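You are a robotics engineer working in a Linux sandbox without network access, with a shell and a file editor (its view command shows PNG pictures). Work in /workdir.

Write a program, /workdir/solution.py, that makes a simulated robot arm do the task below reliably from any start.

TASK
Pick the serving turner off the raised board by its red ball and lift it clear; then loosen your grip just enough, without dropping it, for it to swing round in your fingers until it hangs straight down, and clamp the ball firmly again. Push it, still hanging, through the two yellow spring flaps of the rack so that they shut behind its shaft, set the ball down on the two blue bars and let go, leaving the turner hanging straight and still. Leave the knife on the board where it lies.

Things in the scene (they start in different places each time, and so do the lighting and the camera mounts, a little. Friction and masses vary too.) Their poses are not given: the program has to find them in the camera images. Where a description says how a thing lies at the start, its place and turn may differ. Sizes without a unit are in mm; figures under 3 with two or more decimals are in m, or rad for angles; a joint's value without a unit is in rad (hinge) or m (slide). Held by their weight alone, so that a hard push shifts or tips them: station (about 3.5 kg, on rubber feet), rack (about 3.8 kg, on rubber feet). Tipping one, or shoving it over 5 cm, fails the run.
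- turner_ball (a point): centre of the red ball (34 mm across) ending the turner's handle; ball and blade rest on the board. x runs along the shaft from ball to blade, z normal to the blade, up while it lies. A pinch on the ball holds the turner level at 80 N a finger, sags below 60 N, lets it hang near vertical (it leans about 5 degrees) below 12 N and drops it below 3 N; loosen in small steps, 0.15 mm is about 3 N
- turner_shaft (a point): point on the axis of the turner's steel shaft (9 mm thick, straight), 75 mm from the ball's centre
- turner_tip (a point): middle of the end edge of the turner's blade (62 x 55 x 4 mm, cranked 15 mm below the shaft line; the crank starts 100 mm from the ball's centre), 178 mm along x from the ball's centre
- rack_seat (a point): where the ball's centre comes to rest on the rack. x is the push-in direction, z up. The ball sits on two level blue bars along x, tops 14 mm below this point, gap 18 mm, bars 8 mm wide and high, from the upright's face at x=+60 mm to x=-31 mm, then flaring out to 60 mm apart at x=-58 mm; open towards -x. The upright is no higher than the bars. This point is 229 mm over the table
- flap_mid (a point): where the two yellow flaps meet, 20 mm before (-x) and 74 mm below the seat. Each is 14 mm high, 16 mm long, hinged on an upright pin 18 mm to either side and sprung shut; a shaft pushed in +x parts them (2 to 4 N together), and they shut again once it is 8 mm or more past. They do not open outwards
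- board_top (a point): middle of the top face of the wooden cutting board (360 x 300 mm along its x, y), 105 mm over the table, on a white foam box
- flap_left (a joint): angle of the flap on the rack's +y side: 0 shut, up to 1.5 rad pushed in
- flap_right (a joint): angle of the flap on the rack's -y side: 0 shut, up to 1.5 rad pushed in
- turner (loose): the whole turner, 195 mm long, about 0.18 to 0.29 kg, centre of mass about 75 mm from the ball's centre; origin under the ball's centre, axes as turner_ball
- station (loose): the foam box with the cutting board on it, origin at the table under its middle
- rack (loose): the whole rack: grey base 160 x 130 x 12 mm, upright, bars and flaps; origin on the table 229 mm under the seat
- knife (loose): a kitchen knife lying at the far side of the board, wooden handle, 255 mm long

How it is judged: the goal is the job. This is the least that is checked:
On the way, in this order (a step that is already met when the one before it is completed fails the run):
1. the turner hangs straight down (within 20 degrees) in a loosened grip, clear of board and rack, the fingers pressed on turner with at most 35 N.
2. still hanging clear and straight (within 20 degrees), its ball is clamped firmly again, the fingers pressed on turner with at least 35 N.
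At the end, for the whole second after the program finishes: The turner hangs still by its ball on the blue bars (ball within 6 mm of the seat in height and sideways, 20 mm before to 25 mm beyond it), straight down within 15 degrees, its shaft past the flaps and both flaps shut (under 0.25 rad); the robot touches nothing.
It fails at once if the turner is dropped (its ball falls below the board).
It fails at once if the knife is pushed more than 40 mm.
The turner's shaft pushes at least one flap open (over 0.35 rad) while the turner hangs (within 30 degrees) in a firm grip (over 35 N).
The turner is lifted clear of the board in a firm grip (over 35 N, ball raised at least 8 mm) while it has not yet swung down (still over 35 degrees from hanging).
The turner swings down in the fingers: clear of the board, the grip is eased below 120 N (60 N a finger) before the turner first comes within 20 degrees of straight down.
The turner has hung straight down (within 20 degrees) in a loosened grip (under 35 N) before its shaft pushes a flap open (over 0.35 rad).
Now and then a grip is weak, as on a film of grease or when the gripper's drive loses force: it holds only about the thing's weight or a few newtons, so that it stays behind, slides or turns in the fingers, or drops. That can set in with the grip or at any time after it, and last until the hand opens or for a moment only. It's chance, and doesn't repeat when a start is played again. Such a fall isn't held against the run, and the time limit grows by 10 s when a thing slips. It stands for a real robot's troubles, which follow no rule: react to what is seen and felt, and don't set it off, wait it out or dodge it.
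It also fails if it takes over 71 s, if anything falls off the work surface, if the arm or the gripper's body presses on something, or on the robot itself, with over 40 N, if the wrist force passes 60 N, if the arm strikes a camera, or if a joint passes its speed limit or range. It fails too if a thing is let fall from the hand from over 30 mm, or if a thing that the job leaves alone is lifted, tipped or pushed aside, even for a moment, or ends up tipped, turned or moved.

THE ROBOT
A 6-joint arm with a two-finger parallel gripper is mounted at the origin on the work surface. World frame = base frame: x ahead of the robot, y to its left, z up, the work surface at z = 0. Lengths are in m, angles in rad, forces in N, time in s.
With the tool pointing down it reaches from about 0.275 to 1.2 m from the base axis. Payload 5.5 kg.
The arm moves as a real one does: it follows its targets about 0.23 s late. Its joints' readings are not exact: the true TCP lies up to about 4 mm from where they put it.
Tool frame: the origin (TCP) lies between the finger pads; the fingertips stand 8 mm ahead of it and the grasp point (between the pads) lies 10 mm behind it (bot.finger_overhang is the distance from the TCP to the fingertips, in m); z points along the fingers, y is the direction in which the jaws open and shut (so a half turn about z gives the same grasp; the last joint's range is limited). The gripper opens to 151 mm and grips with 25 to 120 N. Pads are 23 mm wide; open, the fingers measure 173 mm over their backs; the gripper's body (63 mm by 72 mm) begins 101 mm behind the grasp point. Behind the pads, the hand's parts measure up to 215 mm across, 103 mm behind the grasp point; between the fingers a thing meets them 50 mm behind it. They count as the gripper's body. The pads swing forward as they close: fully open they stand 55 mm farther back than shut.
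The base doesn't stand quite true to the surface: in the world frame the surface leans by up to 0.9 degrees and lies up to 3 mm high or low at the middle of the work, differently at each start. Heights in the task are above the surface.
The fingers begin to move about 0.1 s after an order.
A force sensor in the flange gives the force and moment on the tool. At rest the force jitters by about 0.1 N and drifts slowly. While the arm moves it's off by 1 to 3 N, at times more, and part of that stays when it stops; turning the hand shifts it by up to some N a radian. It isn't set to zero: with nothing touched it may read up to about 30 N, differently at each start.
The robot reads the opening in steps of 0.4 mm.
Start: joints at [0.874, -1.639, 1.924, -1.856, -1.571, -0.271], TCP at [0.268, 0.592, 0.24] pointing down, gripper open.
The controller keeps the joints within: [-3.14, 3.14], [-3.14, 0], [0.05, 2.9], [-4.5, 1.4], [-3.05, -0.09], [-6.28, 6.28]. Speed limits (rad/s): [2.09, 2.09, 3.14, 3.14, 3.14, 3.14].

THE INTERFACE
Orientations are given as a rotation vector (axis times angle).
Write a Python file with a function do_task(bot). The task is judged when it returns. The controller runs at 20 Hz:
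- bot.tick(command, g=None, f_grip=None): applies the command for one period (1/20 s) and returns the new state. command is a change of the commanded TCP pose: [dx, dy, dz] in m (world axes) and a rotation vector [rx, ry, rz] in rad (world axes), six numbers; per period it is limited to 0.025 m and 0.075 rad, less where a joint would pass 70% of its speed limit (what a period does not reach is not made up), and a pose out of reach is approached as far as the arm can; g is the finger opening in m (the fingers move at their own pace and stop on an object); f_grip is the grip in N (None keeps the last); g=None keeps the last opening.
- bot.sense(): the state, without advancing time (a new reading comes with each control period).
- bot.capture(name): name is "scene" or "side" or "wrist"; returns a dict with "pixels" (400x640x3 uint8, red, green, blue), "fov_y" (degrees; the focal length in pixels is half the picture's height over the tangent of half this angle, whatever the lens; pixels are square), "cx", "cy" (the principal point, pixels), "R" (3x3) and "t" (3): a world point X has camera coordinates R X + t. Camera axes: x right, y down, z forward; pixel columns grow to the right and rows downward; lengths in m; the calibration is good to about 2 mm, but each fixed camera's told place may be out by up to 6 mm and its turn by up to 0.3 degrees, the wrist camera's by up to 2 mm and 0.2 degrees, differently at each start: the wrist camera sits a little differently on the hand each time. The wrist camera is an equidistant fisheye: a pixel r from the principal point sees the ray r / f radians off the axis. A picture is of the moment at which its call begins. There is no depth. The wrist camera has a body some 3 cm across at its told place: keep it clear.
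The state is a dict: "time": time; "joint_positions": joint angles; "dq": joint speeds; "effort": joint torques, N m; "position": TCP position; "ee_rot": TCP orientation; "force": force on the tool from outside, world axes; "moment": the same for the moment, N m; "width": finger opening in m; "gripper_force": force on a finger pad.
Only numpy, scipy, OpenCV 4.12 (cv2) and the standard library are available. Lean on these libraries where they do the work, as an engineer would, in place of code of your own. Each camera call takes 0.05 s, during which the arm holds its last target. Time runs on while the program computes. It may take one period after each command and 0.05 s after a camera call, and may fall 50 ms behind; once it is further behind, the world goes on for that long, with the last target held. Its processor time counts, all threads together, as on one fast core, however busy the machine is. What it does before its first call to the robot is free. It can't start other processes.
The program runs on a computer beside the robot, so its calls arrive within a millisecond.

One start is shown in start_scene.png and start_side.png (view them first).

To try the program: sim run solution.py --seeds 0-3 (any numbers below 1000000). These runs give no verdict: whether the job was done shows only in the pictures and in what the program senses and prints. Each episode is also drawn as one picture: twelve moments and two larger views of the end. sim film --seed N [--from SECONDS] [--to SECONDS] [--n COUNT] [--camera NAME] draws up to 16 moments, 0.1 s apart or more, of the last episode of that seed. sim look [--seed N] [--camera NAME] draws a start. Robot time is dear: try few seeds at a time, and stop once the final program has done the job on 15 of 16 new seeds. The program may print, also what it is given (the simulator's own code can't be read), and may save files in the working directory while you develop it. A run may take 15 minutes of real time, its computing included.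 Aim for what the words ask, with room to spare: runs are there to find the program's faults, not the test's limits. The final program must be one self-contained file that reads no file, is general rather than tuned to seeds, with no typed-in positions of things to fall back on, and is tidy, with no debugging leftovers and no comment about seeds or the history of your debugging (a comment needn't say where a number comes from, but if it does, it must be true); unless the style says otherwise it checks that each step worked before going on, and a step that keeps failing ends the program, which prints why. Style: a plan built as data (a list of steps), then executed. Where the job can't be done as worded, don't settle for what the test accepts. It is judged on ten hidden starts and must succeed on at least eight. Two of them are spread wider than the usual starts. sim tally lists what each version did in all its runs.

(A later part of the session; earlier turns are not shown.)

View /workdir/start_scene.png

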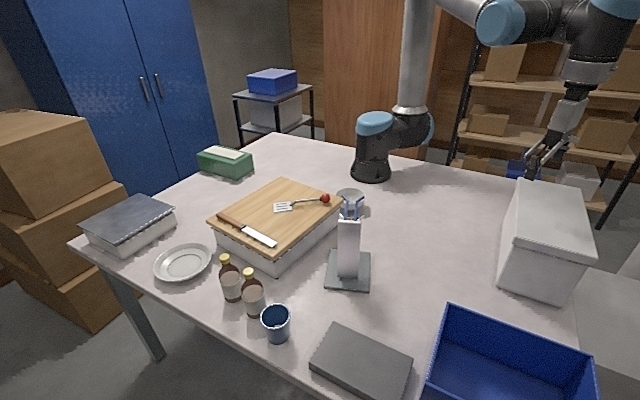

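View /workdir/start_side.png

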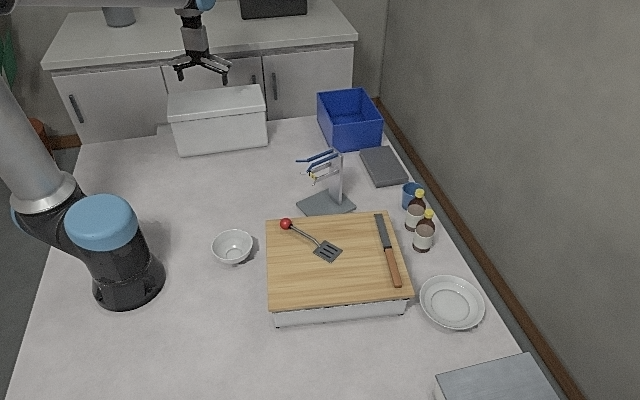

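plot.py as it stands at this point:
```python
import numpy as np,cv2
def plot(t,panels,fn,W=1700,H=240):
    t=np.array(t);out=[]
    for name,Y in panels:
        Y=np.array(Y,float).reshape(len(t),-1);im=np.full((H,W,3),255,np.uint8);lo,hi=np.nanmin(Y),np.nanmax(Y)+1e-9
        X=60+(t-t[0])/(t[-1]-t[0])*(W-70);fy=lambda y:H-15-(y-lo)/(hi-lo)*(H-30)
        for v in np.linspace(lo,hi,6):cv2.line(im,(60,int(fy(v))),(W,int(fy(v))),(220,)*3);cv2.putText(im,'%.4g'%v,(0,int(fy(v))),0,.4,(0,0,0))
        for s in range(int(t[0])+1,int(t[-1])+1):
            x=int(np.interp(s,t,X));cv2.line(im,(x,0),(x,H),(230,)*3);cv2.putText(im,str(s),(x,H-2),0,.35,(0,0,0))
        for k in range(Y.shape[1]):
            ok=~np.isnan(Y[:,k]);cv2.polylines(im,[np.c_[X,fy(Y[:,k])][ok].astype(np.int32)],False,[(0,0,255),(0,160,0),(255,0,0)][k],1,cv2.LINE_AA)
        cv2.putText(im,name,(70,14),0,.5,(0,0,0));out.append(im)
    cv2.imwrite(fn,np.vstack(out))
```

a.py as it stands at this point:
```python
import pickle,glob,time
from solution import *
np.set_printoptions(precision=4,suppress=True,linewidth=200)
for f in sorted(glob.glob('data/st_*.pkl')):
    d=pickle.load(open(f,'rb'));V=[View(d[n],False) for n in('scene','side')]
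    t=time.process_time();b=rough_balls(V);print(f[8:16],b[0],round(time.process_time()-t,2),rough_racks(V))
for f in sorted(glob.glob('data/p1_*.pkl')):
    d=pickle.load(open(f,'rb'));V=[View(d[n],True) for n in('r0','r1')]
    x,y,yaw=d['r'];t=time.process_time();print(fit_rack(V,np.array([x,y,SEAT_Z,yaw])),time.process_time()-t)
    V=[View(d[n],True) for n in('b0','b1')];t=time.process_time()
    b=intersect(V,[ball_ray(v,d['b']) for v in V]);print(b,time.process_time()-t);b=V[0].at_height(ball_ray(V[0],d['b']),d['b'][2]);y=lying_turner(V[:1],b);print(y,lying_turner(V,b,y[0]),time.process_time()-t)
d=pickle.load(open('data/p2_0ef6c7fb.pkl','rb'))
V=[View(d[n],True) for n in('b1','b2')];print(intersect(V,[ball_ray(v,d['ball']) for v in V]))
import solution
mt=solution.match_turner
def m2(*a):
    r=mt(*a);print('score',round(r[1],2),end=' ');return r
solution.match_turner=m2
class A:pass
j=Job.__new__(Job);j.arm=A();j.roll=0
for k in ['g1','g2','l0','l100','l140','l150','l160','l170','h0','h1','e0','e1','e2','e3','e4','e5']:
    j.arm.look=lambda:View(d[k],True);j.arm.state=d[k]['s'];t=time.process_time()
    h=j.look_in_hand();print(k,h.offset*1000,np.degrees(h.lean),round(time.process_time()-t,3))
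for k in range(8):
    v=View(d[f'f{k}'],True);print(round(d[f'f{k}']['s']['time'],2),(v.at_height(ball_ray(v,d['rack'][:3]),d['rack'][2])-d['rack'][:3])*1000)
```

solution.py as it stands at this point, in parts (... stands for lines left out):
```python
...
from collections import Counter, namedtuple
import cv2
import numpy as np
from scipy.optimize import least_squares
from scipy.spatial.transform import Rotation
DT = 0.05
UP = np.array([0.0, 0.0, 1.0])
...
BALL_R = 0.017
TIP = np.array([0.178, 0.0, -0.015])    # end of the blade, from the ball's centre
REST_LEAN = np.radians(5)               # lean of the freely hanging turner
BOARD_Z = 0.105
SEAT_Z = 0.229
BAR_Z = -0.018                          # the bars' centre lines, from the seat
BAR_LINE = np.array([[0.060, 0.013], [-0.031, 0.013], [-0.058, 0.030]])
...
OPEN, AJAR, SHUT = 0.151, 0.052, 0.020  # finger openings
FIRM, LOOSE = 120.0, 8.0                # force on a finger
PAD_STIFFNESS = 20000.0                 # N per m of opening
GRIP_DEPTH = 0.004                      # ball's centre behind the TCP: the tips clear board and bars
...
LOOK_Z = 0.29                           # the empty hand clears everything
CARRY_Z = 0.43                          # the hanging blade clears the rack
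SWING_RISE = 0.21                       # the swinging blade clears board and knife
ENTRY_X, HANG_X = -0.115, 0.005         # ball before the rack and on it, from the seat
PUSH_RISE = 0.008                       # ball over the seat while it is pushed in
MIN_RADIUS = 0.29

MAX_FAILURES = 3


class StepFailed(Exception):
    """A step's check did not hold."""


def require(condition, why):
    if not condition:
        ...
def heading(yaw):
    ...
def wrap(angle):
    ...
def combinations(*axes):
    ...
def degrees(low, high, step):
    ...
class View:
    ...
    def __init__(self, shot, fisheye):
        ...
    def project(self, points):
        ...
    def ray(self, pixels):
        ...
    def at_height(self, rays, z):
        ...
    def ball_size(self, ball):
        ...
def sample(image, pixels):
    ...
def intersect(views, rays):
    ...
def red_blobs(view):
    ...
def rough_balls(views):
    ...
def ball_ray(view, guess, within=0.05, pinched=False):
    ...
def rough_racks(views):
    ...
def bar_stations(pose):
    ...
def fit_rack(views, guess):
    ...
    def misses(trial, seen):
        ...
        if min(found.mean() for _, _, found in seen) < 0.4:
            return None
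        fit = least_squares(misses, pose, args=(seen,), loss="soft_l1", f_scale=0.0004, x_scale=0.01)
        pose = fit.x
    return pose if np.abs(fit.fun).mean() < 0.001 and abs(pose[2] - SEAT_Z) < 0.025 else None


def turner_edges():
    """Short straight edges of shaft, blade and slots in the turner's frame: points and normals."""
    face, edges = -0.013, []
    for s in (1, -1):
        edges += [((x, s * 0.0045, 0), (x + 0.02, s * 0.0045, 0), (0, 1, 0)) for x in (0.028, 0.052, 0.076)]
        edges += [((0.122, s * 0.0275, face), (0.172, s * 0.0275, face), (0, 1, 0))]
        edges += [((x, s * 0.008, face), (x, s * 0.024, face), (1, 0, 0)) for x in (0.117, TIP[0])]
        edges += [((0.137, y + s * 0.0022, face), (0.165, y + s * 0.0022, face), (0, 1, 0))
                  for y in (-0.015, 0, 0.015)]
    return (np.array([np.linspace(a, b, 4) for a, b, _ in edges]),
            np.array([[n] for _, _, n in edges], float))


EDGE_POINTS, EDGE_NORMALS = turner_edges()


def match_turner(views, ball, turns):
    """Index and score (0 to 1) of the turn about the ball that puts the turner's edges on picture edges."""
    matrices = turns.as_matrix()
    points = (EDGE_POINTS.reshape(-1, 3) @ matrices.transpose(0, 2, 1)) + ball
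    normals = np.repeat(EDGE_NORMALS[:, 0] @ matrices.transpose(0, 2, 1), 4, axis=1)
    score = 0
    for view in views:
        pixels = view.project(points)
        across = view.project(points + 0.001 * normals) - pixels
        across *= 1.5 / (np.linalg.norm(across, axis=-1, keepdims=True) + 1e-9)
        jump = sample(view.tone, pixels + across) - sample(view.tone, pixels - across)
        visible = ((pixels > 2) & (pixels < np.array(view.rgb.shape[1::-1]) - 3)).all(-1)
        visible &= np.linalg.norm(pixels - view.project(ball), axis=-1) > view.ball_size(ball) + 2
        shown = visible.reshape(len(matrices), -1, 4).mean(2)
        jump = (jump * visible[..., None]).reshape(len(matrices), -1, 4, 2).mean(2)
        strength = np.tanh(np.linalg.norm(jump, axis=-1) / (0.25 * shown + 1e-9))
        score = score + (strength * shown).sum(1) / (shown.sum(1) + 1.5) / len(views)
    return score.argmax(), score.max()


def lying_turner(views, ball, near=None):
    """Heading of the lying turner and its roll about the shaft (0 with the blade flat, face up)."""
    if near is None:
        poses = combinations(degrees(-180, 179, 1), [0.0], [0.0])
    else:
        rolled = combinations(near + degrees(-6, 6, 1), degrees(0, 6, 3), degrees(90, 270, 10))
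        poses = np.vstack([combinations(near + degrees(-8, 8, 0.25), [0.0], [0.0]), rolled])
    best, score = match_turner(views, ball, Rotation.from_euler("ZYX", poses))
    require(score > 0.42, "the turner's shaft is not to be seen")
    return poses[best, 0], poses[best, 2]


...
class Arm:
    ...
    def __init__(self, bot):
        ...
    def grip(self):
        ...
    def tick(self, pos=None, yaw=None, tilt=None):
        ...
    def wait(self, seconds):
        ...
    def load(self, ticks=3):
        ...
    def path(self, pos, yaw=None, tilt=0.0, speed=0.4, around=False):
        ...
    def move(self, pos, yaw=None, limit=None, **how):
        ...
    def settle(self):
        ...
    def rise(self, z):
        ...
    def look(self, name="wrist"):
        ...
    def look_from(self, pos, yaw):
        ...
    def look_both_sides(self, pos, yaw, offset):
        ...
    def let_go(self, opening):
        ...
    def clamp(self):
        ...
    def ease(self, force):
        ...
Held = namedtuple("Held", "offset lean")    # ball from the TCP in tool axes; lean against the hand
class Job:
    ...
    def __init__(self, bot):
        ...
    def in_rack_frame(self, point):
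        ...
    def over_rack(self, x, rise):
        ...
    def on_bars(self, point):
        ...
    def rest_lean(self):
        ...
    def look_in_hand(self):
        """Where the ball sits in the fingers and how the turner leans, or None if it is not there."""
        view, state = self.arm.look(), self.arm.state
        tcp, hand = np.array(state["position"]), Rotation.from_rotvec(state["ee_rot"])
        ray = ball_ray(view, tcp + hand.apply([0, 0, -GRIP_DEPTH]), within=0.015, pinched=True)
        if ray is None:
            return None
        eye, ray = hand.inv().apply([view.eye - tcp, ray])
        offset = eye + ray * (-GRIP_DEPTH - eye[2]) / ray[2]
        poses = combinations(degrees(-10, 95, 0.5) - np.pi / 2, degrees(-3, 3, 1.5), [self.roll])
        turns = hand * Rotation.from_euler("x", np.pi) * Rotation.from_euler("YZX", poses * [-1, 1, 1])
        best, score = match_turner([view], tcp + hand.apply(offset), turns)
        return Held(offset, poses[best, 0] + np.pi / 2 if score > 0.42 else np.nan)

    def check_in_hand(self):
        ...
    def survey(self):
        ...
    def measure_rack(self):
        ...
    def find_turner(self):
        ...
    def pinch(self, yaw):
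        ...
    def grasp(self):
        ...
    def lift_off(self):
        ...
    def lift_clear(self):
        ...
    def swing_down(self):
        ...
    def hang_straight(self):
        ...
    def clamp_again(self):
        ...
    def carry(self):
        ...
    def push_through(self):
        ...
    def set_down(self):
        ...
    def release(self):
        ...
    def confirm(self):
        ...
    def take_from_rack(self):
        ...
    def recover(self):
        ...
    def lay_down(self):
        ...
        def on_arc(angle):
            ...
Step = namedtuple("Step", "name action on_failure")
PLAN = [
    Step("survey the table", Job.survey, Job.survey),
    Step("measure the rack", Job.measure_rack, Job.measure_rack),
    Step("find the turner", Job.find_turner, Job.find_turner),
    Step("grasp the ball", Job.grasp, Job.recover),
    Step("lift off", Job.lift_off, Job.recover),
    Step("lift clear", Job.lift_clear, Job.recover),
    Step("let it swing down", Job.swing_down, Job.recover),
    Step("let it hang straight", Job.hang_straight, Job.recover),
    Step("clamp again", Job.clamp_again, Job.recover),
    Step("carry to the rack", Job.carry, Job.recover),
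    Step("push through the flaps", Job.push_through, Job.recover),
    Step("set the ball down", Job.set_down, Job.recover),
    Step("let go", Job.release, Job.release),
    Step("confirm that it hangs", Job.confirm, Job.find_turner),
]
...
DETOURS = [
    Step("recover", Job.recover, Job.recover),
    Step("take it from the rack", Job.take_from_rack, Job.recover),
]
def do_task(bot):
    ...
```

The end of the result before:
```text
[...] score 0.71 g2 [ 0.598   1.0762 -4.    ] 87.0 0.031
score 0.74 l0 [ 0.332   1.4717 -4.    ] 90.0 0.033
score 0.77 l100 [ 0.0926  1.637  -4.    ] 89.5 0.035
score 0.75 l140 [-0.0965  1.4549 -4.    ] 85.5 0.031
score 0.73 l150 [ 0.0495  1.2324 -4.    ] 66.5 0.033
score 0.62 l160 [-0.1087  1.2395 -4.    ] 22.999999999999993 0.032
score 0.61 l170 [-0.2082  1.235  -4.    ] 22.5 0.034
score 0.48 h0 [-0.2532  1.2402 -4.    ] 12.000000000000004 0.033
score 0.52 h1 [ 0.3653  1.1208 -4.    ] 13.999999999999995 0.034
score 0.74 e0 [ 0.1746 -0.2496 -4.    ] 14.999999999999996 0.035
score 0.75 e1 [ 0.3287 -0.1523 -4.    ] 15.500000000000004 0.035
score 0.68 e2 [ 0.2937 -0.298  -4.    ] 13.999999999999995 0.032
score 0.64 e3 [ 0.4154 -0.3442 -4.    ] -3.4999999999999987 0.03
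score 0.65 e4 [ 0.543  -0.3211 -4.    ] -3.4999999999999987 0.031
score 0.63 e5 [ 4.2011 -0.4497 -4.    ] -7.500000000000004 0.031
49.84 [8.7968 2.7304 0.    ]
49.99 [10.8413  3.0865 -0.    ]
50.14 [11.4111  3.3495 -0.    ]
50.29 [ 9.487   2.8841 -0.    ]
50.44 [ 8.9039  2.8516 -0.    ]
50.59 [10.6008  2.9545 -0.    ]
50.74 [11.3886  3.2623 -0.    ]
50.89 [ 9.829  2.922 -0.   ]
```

```bash
cd /workdir; mkdir -p runs; cat > devtail.py <<'E'

import pickle, functools, time as _time
_real = do_task
FAULT = None
class _Bot:
    def __init__(s, bot): s.b=bot; s.log=[]; s.caps=[]; s.step=''; s.t0=0
    def sense(s): return s.b.sense()
    def tick(s,c,g=None,f_grip=None):
        if FAULT: g,f_grip=FAULT(s,g,f_grip)
        st=s.b.tick(c,g=g,f_grip=f_grip); s.log.append(dict(st,g=g,step=s.step)); return st
    def capture(s,n):
        st=s.b.sense(); c=s.b.capture(n); s.caps.append(dict(c,name=n,s=st,step=s.step)); return c
def do_task(bot):
    np.set_printoptions(precision=1,suppress=True)
    B=_Bot(bot); notes=[]; J=[]
    import sys
    G=globals()
    def wrapstep(st):
        def act(job):
            J[:]=[job]; B.step=st.name; B.t0=bot.sense()['time']; notes.append('|%s@%.1f'%(st.name.split()[0][:5]+st.name.split()[-1][:3],B.t0))
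            return st.action(job)
        return act
    W={st.action:wrapstep(st) for st in PLAN+DETOURS}
    def fix(f): return lambda job:(lambda r:W2[r] if r else r)(f(job))
    W2={k:fix(v) for k,v in W.items()}
    old=(PLAN[:],DETOURS[:],Job.look_in_hand,match_turner)
    PLAN[:]=[Step(s.name,W2[s.action],W2[s.on_failure]) for s in PLAN]; DETOURS[:]=[Step(s.name,W2[s.action],W2[s.on_failure]) for s in DETOURS]
    sc=[0]
    def mt(*a):
        r=old[3](*a); sc[0]=r[1]; return r
    def lih(job):
        h=old[2](job); notes.append('none' if h is None else '%.1f(%.2f,%.1f,%.1f)'%(np.degrees(h.lean),sc[0],*(h.offset[:2]*1e3))); return h
    Job.look_in_hand=lih; G['match_turner']=mt
    try: _real(B)
    finally:
        PLAN[:],DETOURS[:],Job.look_in_hand,G['match_turner']=old
        tag='%08x'%(int(B.caps[0]['t'][0]*1e9)&0xffffffff); j=J[0]
        print(tag,' '.join(notes))
        if j.seat is not None and j.ball is not None:
            P=[]
            for c in B.caps:
                if c['step'].startswith('confirm'): P.append(c)
            Q=[]
            for c in P[:7]+P[-7:]:
                v=View(c,True); r=ball_ray(v,j.seat,0.04)
                if r is not None: Q.append(j.in_rack_frame(v.at_height(r,j.seat[2]))*1e3)
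            print('seat',j.seat*1e3,'yaw %.0f'%np.degrees(j.rack_yaw),'ball',j.ball*1e3,'roll',j.roll,'end',Q[-1] if Q else None,'ptp %.2f %.2f'%(np.ptp(Q[:7],axis=0).max(),np.ptp(Q[-7:],axis=0).max()) if Q else '')
        pickle.dump(dict(log=B.log,caps=B.caps,seat=j.seat,yaw=j.rack_yaw,ball=j.ball),open(f'runs/{tag}.pkl','wb'))
E
cat > show.py <<'E'
import sys,pickle,numpy as np,cv2
from plot import plot
from scipy.spatial.transform import Rotation
d=pickle.load(open(f'runs/{sys.argv[1]}.pkl','rb'));t0=float(sys.argv[2]) if len(sys.argv)>2 else 12;t1=float(sys.argv[3]) if len(sys.argv)>3 else 99
L=[l for l in d['log'] if t0<l['time']<t1];t=[l['time'] for l in L];g=lambda k:np.array([l[k] for l in L])
Rt=Rotation.from_rotvec(g('ee_rot'));F=Rt.inv().apply(g('force'));M=Rt.inv().apply(g('moment'))
plot(t,[('gf',g('gripper_force')),('w',np.clip(np.c_[g('width'),g('g')],.02,.04)),('F tool',F-F[0]),('M tool',M-M[0]),('pos',g('position'))],'m2.png',H=200)
I=[];C=[c for c in d['caps'] if t0<c['s']['time']<t1];k=0
for c in C:
    if c['step'].startswith('confirm'):
        k+=1
        if k>3:continue
    im=np.ascontiguousarray(c['pixels'][0:300,220:470,::-1]);cv2.putText(im,'%s %.1f'%(c['step'][:14],c['s']['time']),(5,20),0,.5,(0,255,255),1);I.append(im)
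while len(I)%7:I.append(I[0]*0)
cv2.imwrite('m1.png',np.vstack([np.hstack(I[k:k+7]) for k in range(0,len(I),7)]))
E
cat solution.py devtail.py > dev.py; sim run dev.py --seeds 0-2
```

```text
seed 0: stopped at 50.19 s: the force at the wrist passed 60 N (50.19 s, 0.28 s of it while the program computed)
  peaks (forces smoothed over 0.04 s; joint_speed as a share of its limit): {'wrist_N': 60.7, 'joint_speed': 0.44}
  printed:
    17.3 s: 'lift off' failed: the turner sags in the firm grip
    28.2 s: 'grasp the ball' failed: the fingers did not close firmly on the ball
    46.4 s: 'let it hang straight' failed: the turner does not hang straight
    0ef6c7fb |survetab@0.0 |measurac@0.4 |findtur@5.1 |graspbal@12.5 |liftoff@16.2 79.5(0.85,2.4,0.8) |recovrec@17.3 79.5(0.85,2.4,0.7) |findtur@19.2 |graspbal@24.4 |recovrec@28.2 88.0(0.77,1.3,1.0) |findtur@29.2 |graspbal@34.5 |liftoff@38.3 86.5(0.80,1.6,1.1) |liftcle@39.4 86.5(0.75,1.3,1.4) |letdow@41.0 -10.0(0.45,0.7,1.4) |letstr@43.8 4.0(0.50,0.5,1.1) -10.0(0.44,0.7,1.4) |recovrec@46.5 -10.0(0.44,0.7,1.3) 0.0(0.43,3.0,0.6)
    seat [ 530.2 -205.7  230.7] yaw 10 ball [644.4 115.8 123.9] roll 0.0 end None 
seed 1: ran (68.26 s, 0.26 s of it while the program computed)
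  peaks (forces smoothed over 0.04 s; joint_speed as a share of its limit): {'wrist_N': 31.77, 'joint_speed': 0.42}
  printed:
    18.8 s: 'let it swing down' failed: the blade is not to be seen
    42.9 s: 'let it swing down' failed: the blade is not to be seen
    66.9 s: 'let it swing down' failed: the blade is not to be seen
    Giving up: 'let it swing down' failed 3 times.
    0d65d9d3 |survetab@0.0 |measurac@0.4 |findtur@3.9 |graspbal@9.4 |liftoff@13.2 83.5(0.61,0.9,-2.1) |liftcle@14.3 84.0(0.66,0.9,-2.3) |letdow@15.9 nan(0.38,0.3,-2.3) |recovrec@18.9 nan(0.40,0.3,-2.2) nan(0.41,0.9,-2.5) |findtur@28.0 |graspbal@33.4 |liftoff@37.2 87.5(0.68,0.6,-1.7) |liftcle@38.4 84.0(0.67,0.8,-2.3) |letdow@40.0 nan(0.39,0.2,-2.3) |recovrec@42.9 nan(0.39,0.2,-2.3) nan(0.41,0.8,-2.4) |findtur@52.0 |graspbal@57.4 |liftoff@61.2 83.5(0.61,0.8,-2.0) |liftcle@62.4 84.0(0.68,0.8,-2.3) |letdow@64.0 nan(0.38,0.2,-2.3)
    seat [568.  174.7 229.3] yaw -4 ball [ 434.5 -241.1  124.5] roll 0.0 end None 
seed 2: ran (70.83 s, 0.28 s of it while the program computed)
  peaks (forces smoothed over 0.04 s; joint_speed as a share of its limit): {'wrist_N': 47.27, 'joint_speed': 0.43}
  printed:
    21.5 s: 'let it swing down' failed: the blade is not to be seen
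    45.5 s: 'let it swing down' failed: the blade is not to be seen
    69.5 s: 'let it swing down' failed: the blade is not to be seen
    Giving up: 'let it swing down' failed 3 times.
    105f04a7 |survetab@0.0 |measurac@0.4 |findtur@5.3 |graspbal@12.2 |liftoff@15.9 83.5(0.75,0.8,0.5) |liftcle@17.0 83.0(0.71,0.9,0.7) |letdow@18.6 nan(0.40,0.2,0.6) |recovrec@21.6 -1.0(0.43,0.1,0.6) nan(0.40,0.8,0.5) |findtur@30.7 |graspbal@36.0 |liftoff@39.8 87.5(0.71,0.8,0.6) |liftcle@41.0 87.5(0.73,0.8,0.8) |letdow@42.6 nan(0.39,0.1,0.7) |recovrec@45.5 nan(0.39,0.1,0.7) nan(0.39,0.7,0.5) |findtur@54.6 |graspbal@60.1 |liftoff@63.8 83.0(0.74,0.9,0.6) |liftcle@65.0 83.0(0.71,0.9,0.7) |letdow@66.6 nan(0.40,0.1,0.7)
    seat [ 558.8 -262.2  225. ] yaw -21 ball [562.7 155.6 123.4] roll 0.0 end None 
seed 0 drawn, picture: /workdir/pics/film_21_0.png
seed 1 drawn, picture: /workdir/pics/film_21_1.png
seed 2 drawn, picture: /workdir/pics/film_21_2.png
3 run
```

```bash
cd /workdir; python3 show.py 0d65d9d3 10 28; cp m1.png m3.png; cp m2.png m4.png; python3 show.py 0ef6c7fb 10; python3 -c "
import cv2,numpy as np
cv2.imwrite('m1.png',np.vstack([cv2.imread('m1.png'),cv2.imread('m3.png')]))"
```

View /workdir/m1.png

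View /workdir/m2.png

View /workdir/m4.png

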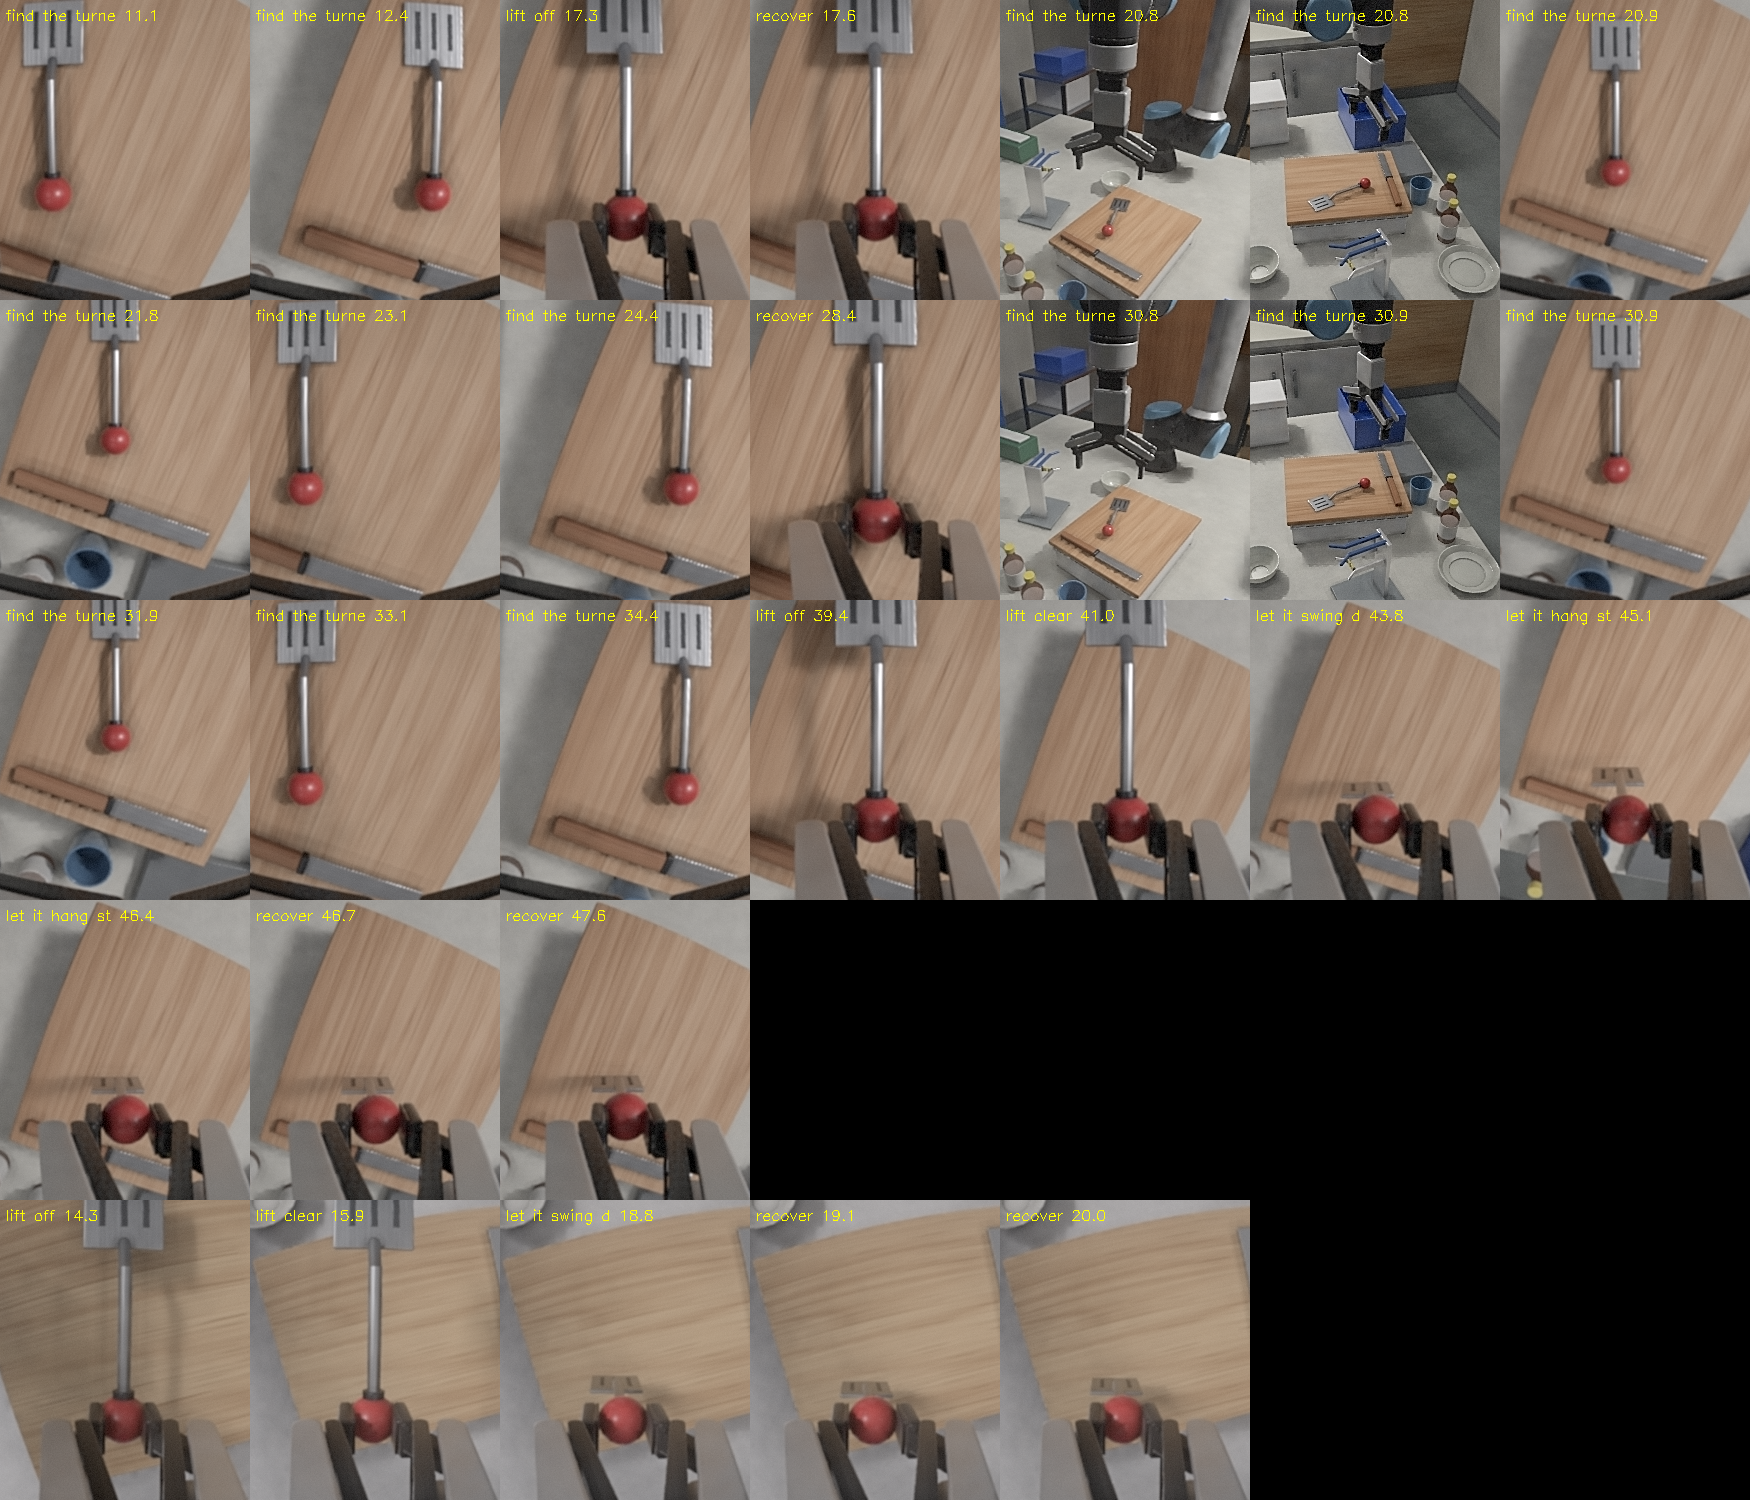

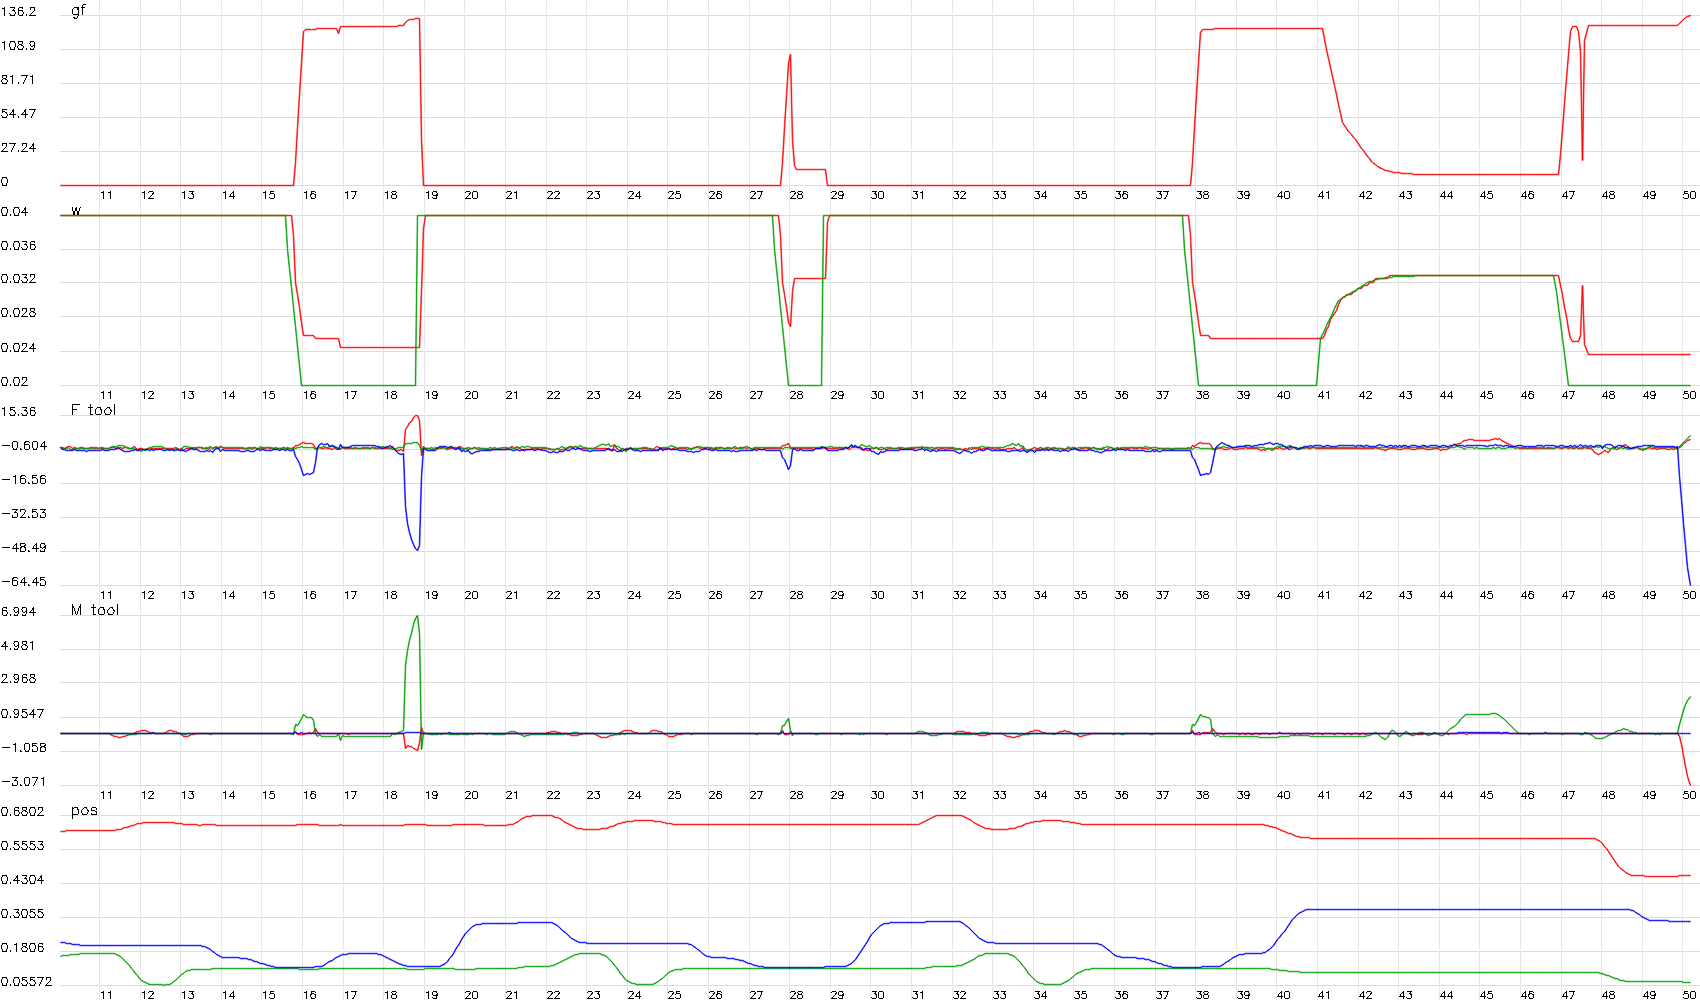

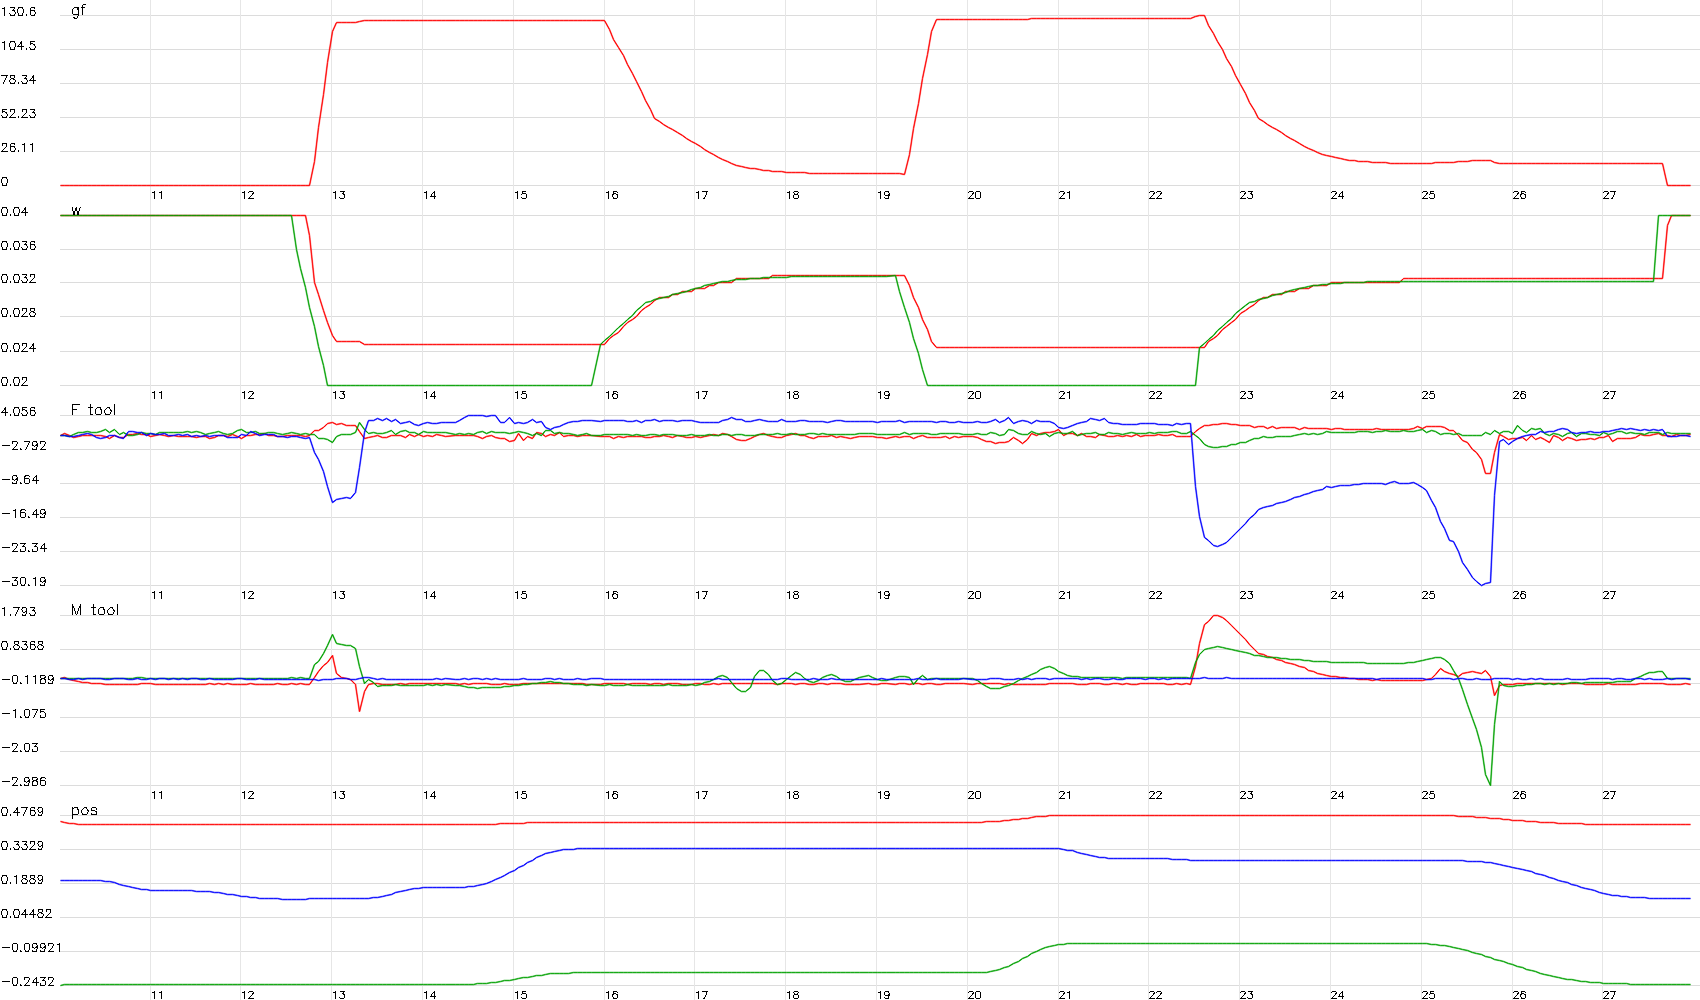

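```bash
cd /workdir; python3 - <<'E'
s=open('solution.py').read()
a=s.index('def turner_edges');b=s.index('def lying_turner')
s=s[:a]+'''def turner_lines():
    """Short lines on the turner, as points and normals: edges of shaft and blade, then the three slots."""
    face, lines = -0.013, []
    for s in (1, -1):
        lines += [((x, s * 0.0045, 0), (x + 0.02, s * 0.0045, 0), (0, 1, 0)) for x in (0.028, 0.052, 0.076)]
        lines += [((0.122, s * 0.0275, face), (0.172, s * 0.0275, face), (0, 1, 0))]
        lines += [((x, s * 0.008, face), (x, s * 0.024, face), (1, 0, 0)) for x in (0.117, TIP[0])]
    lines += [((0.136, y, face), (0.165, y, face), (0, 1, 0)) for y in (-0.015, 0, 0.015)]
    return (np.vstack([np.linspace(a, b, LINE_POINTS) for a, b, _ in lines]),
            np.repeat([n for _, _, n in lines], LINE_POINTS, axis=0))


def match_turner(views, ball, turns):
    """Index and score (up to 1) of the turn about the ball that best lays the turner's lines on the pictures."""
    matrices = turns.as_matrix().transpose(0, 2, 1)
    points, normals = (part @ matrices for part in turner_lines())
    points += ball
    score = 0
    for view in views:
        pixels = view.project(points)
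        visible = ((pixels > 2) & (pixels < np.array(view.rgb.shape[1::-1]) - 3)).all(-1)
        visible &= np.linalg.norm(pixels - view.project(ball), axis=-1) > view.ball_size(ball) + 3
        seen = visible.reshape(len(matrices), -1, LINE_POINTS, 1)
        shown = seen.mean((2, 3))

        def tone(shift):
            return (sample(view.tone, pixels + shift).reshape(*seen.shape[:3], 2) * seen).sum(2) / (seen.sum(2) + 1e-9)

        flank = view.project(points + 0.006 * normals) - pixels
        across = 1.5 * flank / (np.linalg.norm(flank, axis=-1, keepdims=True) + 1e-9)
        edges = np.tanh(np.linalg.norm(tone(across) - tone(-across), axis=-1) / 0.2)
        slots = np.tanh((np.minimum(tone(flank), tone(-flank)) - tone(0))[..., 0] / 0.25)
        score += 0.6 * (edges * shown)[:, :-3].sum(1) / (shown[:, :-3].sum(1) + 2) / len(views)
        score += 0.4 * (slots * shown)[:, -3:].sum(1) / (shown[:, -3:].sum(1) + 0.3) / len(views)
    return score.argmax(), score.max(), score


'''+s[b:]
s=s.replace("MAX_FAILURES = 3\n","MAX_FAILURES = 3\nLINE_POINTS = 5\n")
s=s.replace("best, score = match","best, score, _ = match").replace("score > 0.42","score > 0.2")
open('solution.py','w').write(s)
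E
cat > a.py <<'E'
import pickle,glob,time
from solution import *
import solution
np.set_printoptions(precision=2,suppress=True,linewidth=200)
mt=solution.match_turner;last=[]
def m2(*a):
    r=mt(*a);last[:]=[r,a];return r
solution.match_turner=m2
class A:pass
j=Job.__new__(Job);j.arm=A();j.roll=0
d=pickle.load(open('data/p2_0ef6c7fb.pkl','rb'))
C=[d[k] for k in ['g2','l0','l150','l160','h0','h1','e0','e1','e3','e5']]
for f in sorted(glob.glob('runs/*.pkl')):
    C+=[c for c in pickle.load(open(f,'rb'))['caps'] if c['name']=='wrist' and c['s']['gripper_force']>1 and (c['s']['time']<24 or '0ef6' in f or c['s']['time']>62)]
I=[]
for c in C:
    v=View(c,True);j.arm.look=lambda:v;j.arm.state=c['s'];t=time.process_time()
    h=j.look_in_hand();t=time.process_time()-t;(i,s,S),a=last;S=S.reshape(-1,5).max(1);k=S.argmax();o=S[np.abs(np.arange(len(S))-k)>10].max()
    im=cv2.resize(c['pixels'][0:240,300:390,::-1],None,fx=2,fy=2,interpolation=cv2.INTER_CUBIC)
    for u in v.project(a[2][int(i)].apply(turner_lines()[0])+a[1])[::2]:
        x,y=((u-[300,0]+.25)*2).round().astype(int)
        if 0<=y<480 and 0<=x<180: im[y,x]=(0,255,0)
    cv2.putText(im,'%.1f %.2f/%.2f'%(np.degrees(h.lean),s,o),(2,470),0,.55,(0,255,255),1);I.append(im)
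while len(I)%11:I.append(I[0]*0)
print(t)
cv2.imwrite('m1.png',np.vstack([np.hstack(I[k:k+11]) for k in range(0,len(I),11)]))
for f in sorted(glob.glob('data/p1_*.pkl')):
    d=pickle.load(open(f,'rb'));V=[View(d[n],True) for n in('b0','b1')];b=V[0].at_height(ball_ray(V[0],d['b']),d['b'][2]);y=lying_turner(V[:1],b);S=last[0][2];print(y,last[0][1],S[np.abs(wrap(degrees(-180,179,1)-y[0]))>.2].max(),lying_turner(V,b,y[0]),last[0][1])
E
python3 a.py
```

View /workdir/m1.png

```text
0.04120145399999986
(np.float64(-2.897246558310587), np.float64(0.0)) 0.8416459668724285 0.3783724983751775 (np.float64(-2.892883235180601), np.float64(0.0)) 0.8439760048754263
(np.float64(0.8901179185171081), np.float64(0.0)) 0.8396761393003209 0.29958698133365447 (np.float64(0.8901179185171081), np.float64(0.0)) 0.8356717392741235
(np.float64(2.356194490192345), np.float64(0.0)) 0.8186930945500097 0.2933745939407556 (np.float64(2.360557813322331), np.float64(0.0)) 0.8070771042310821
```

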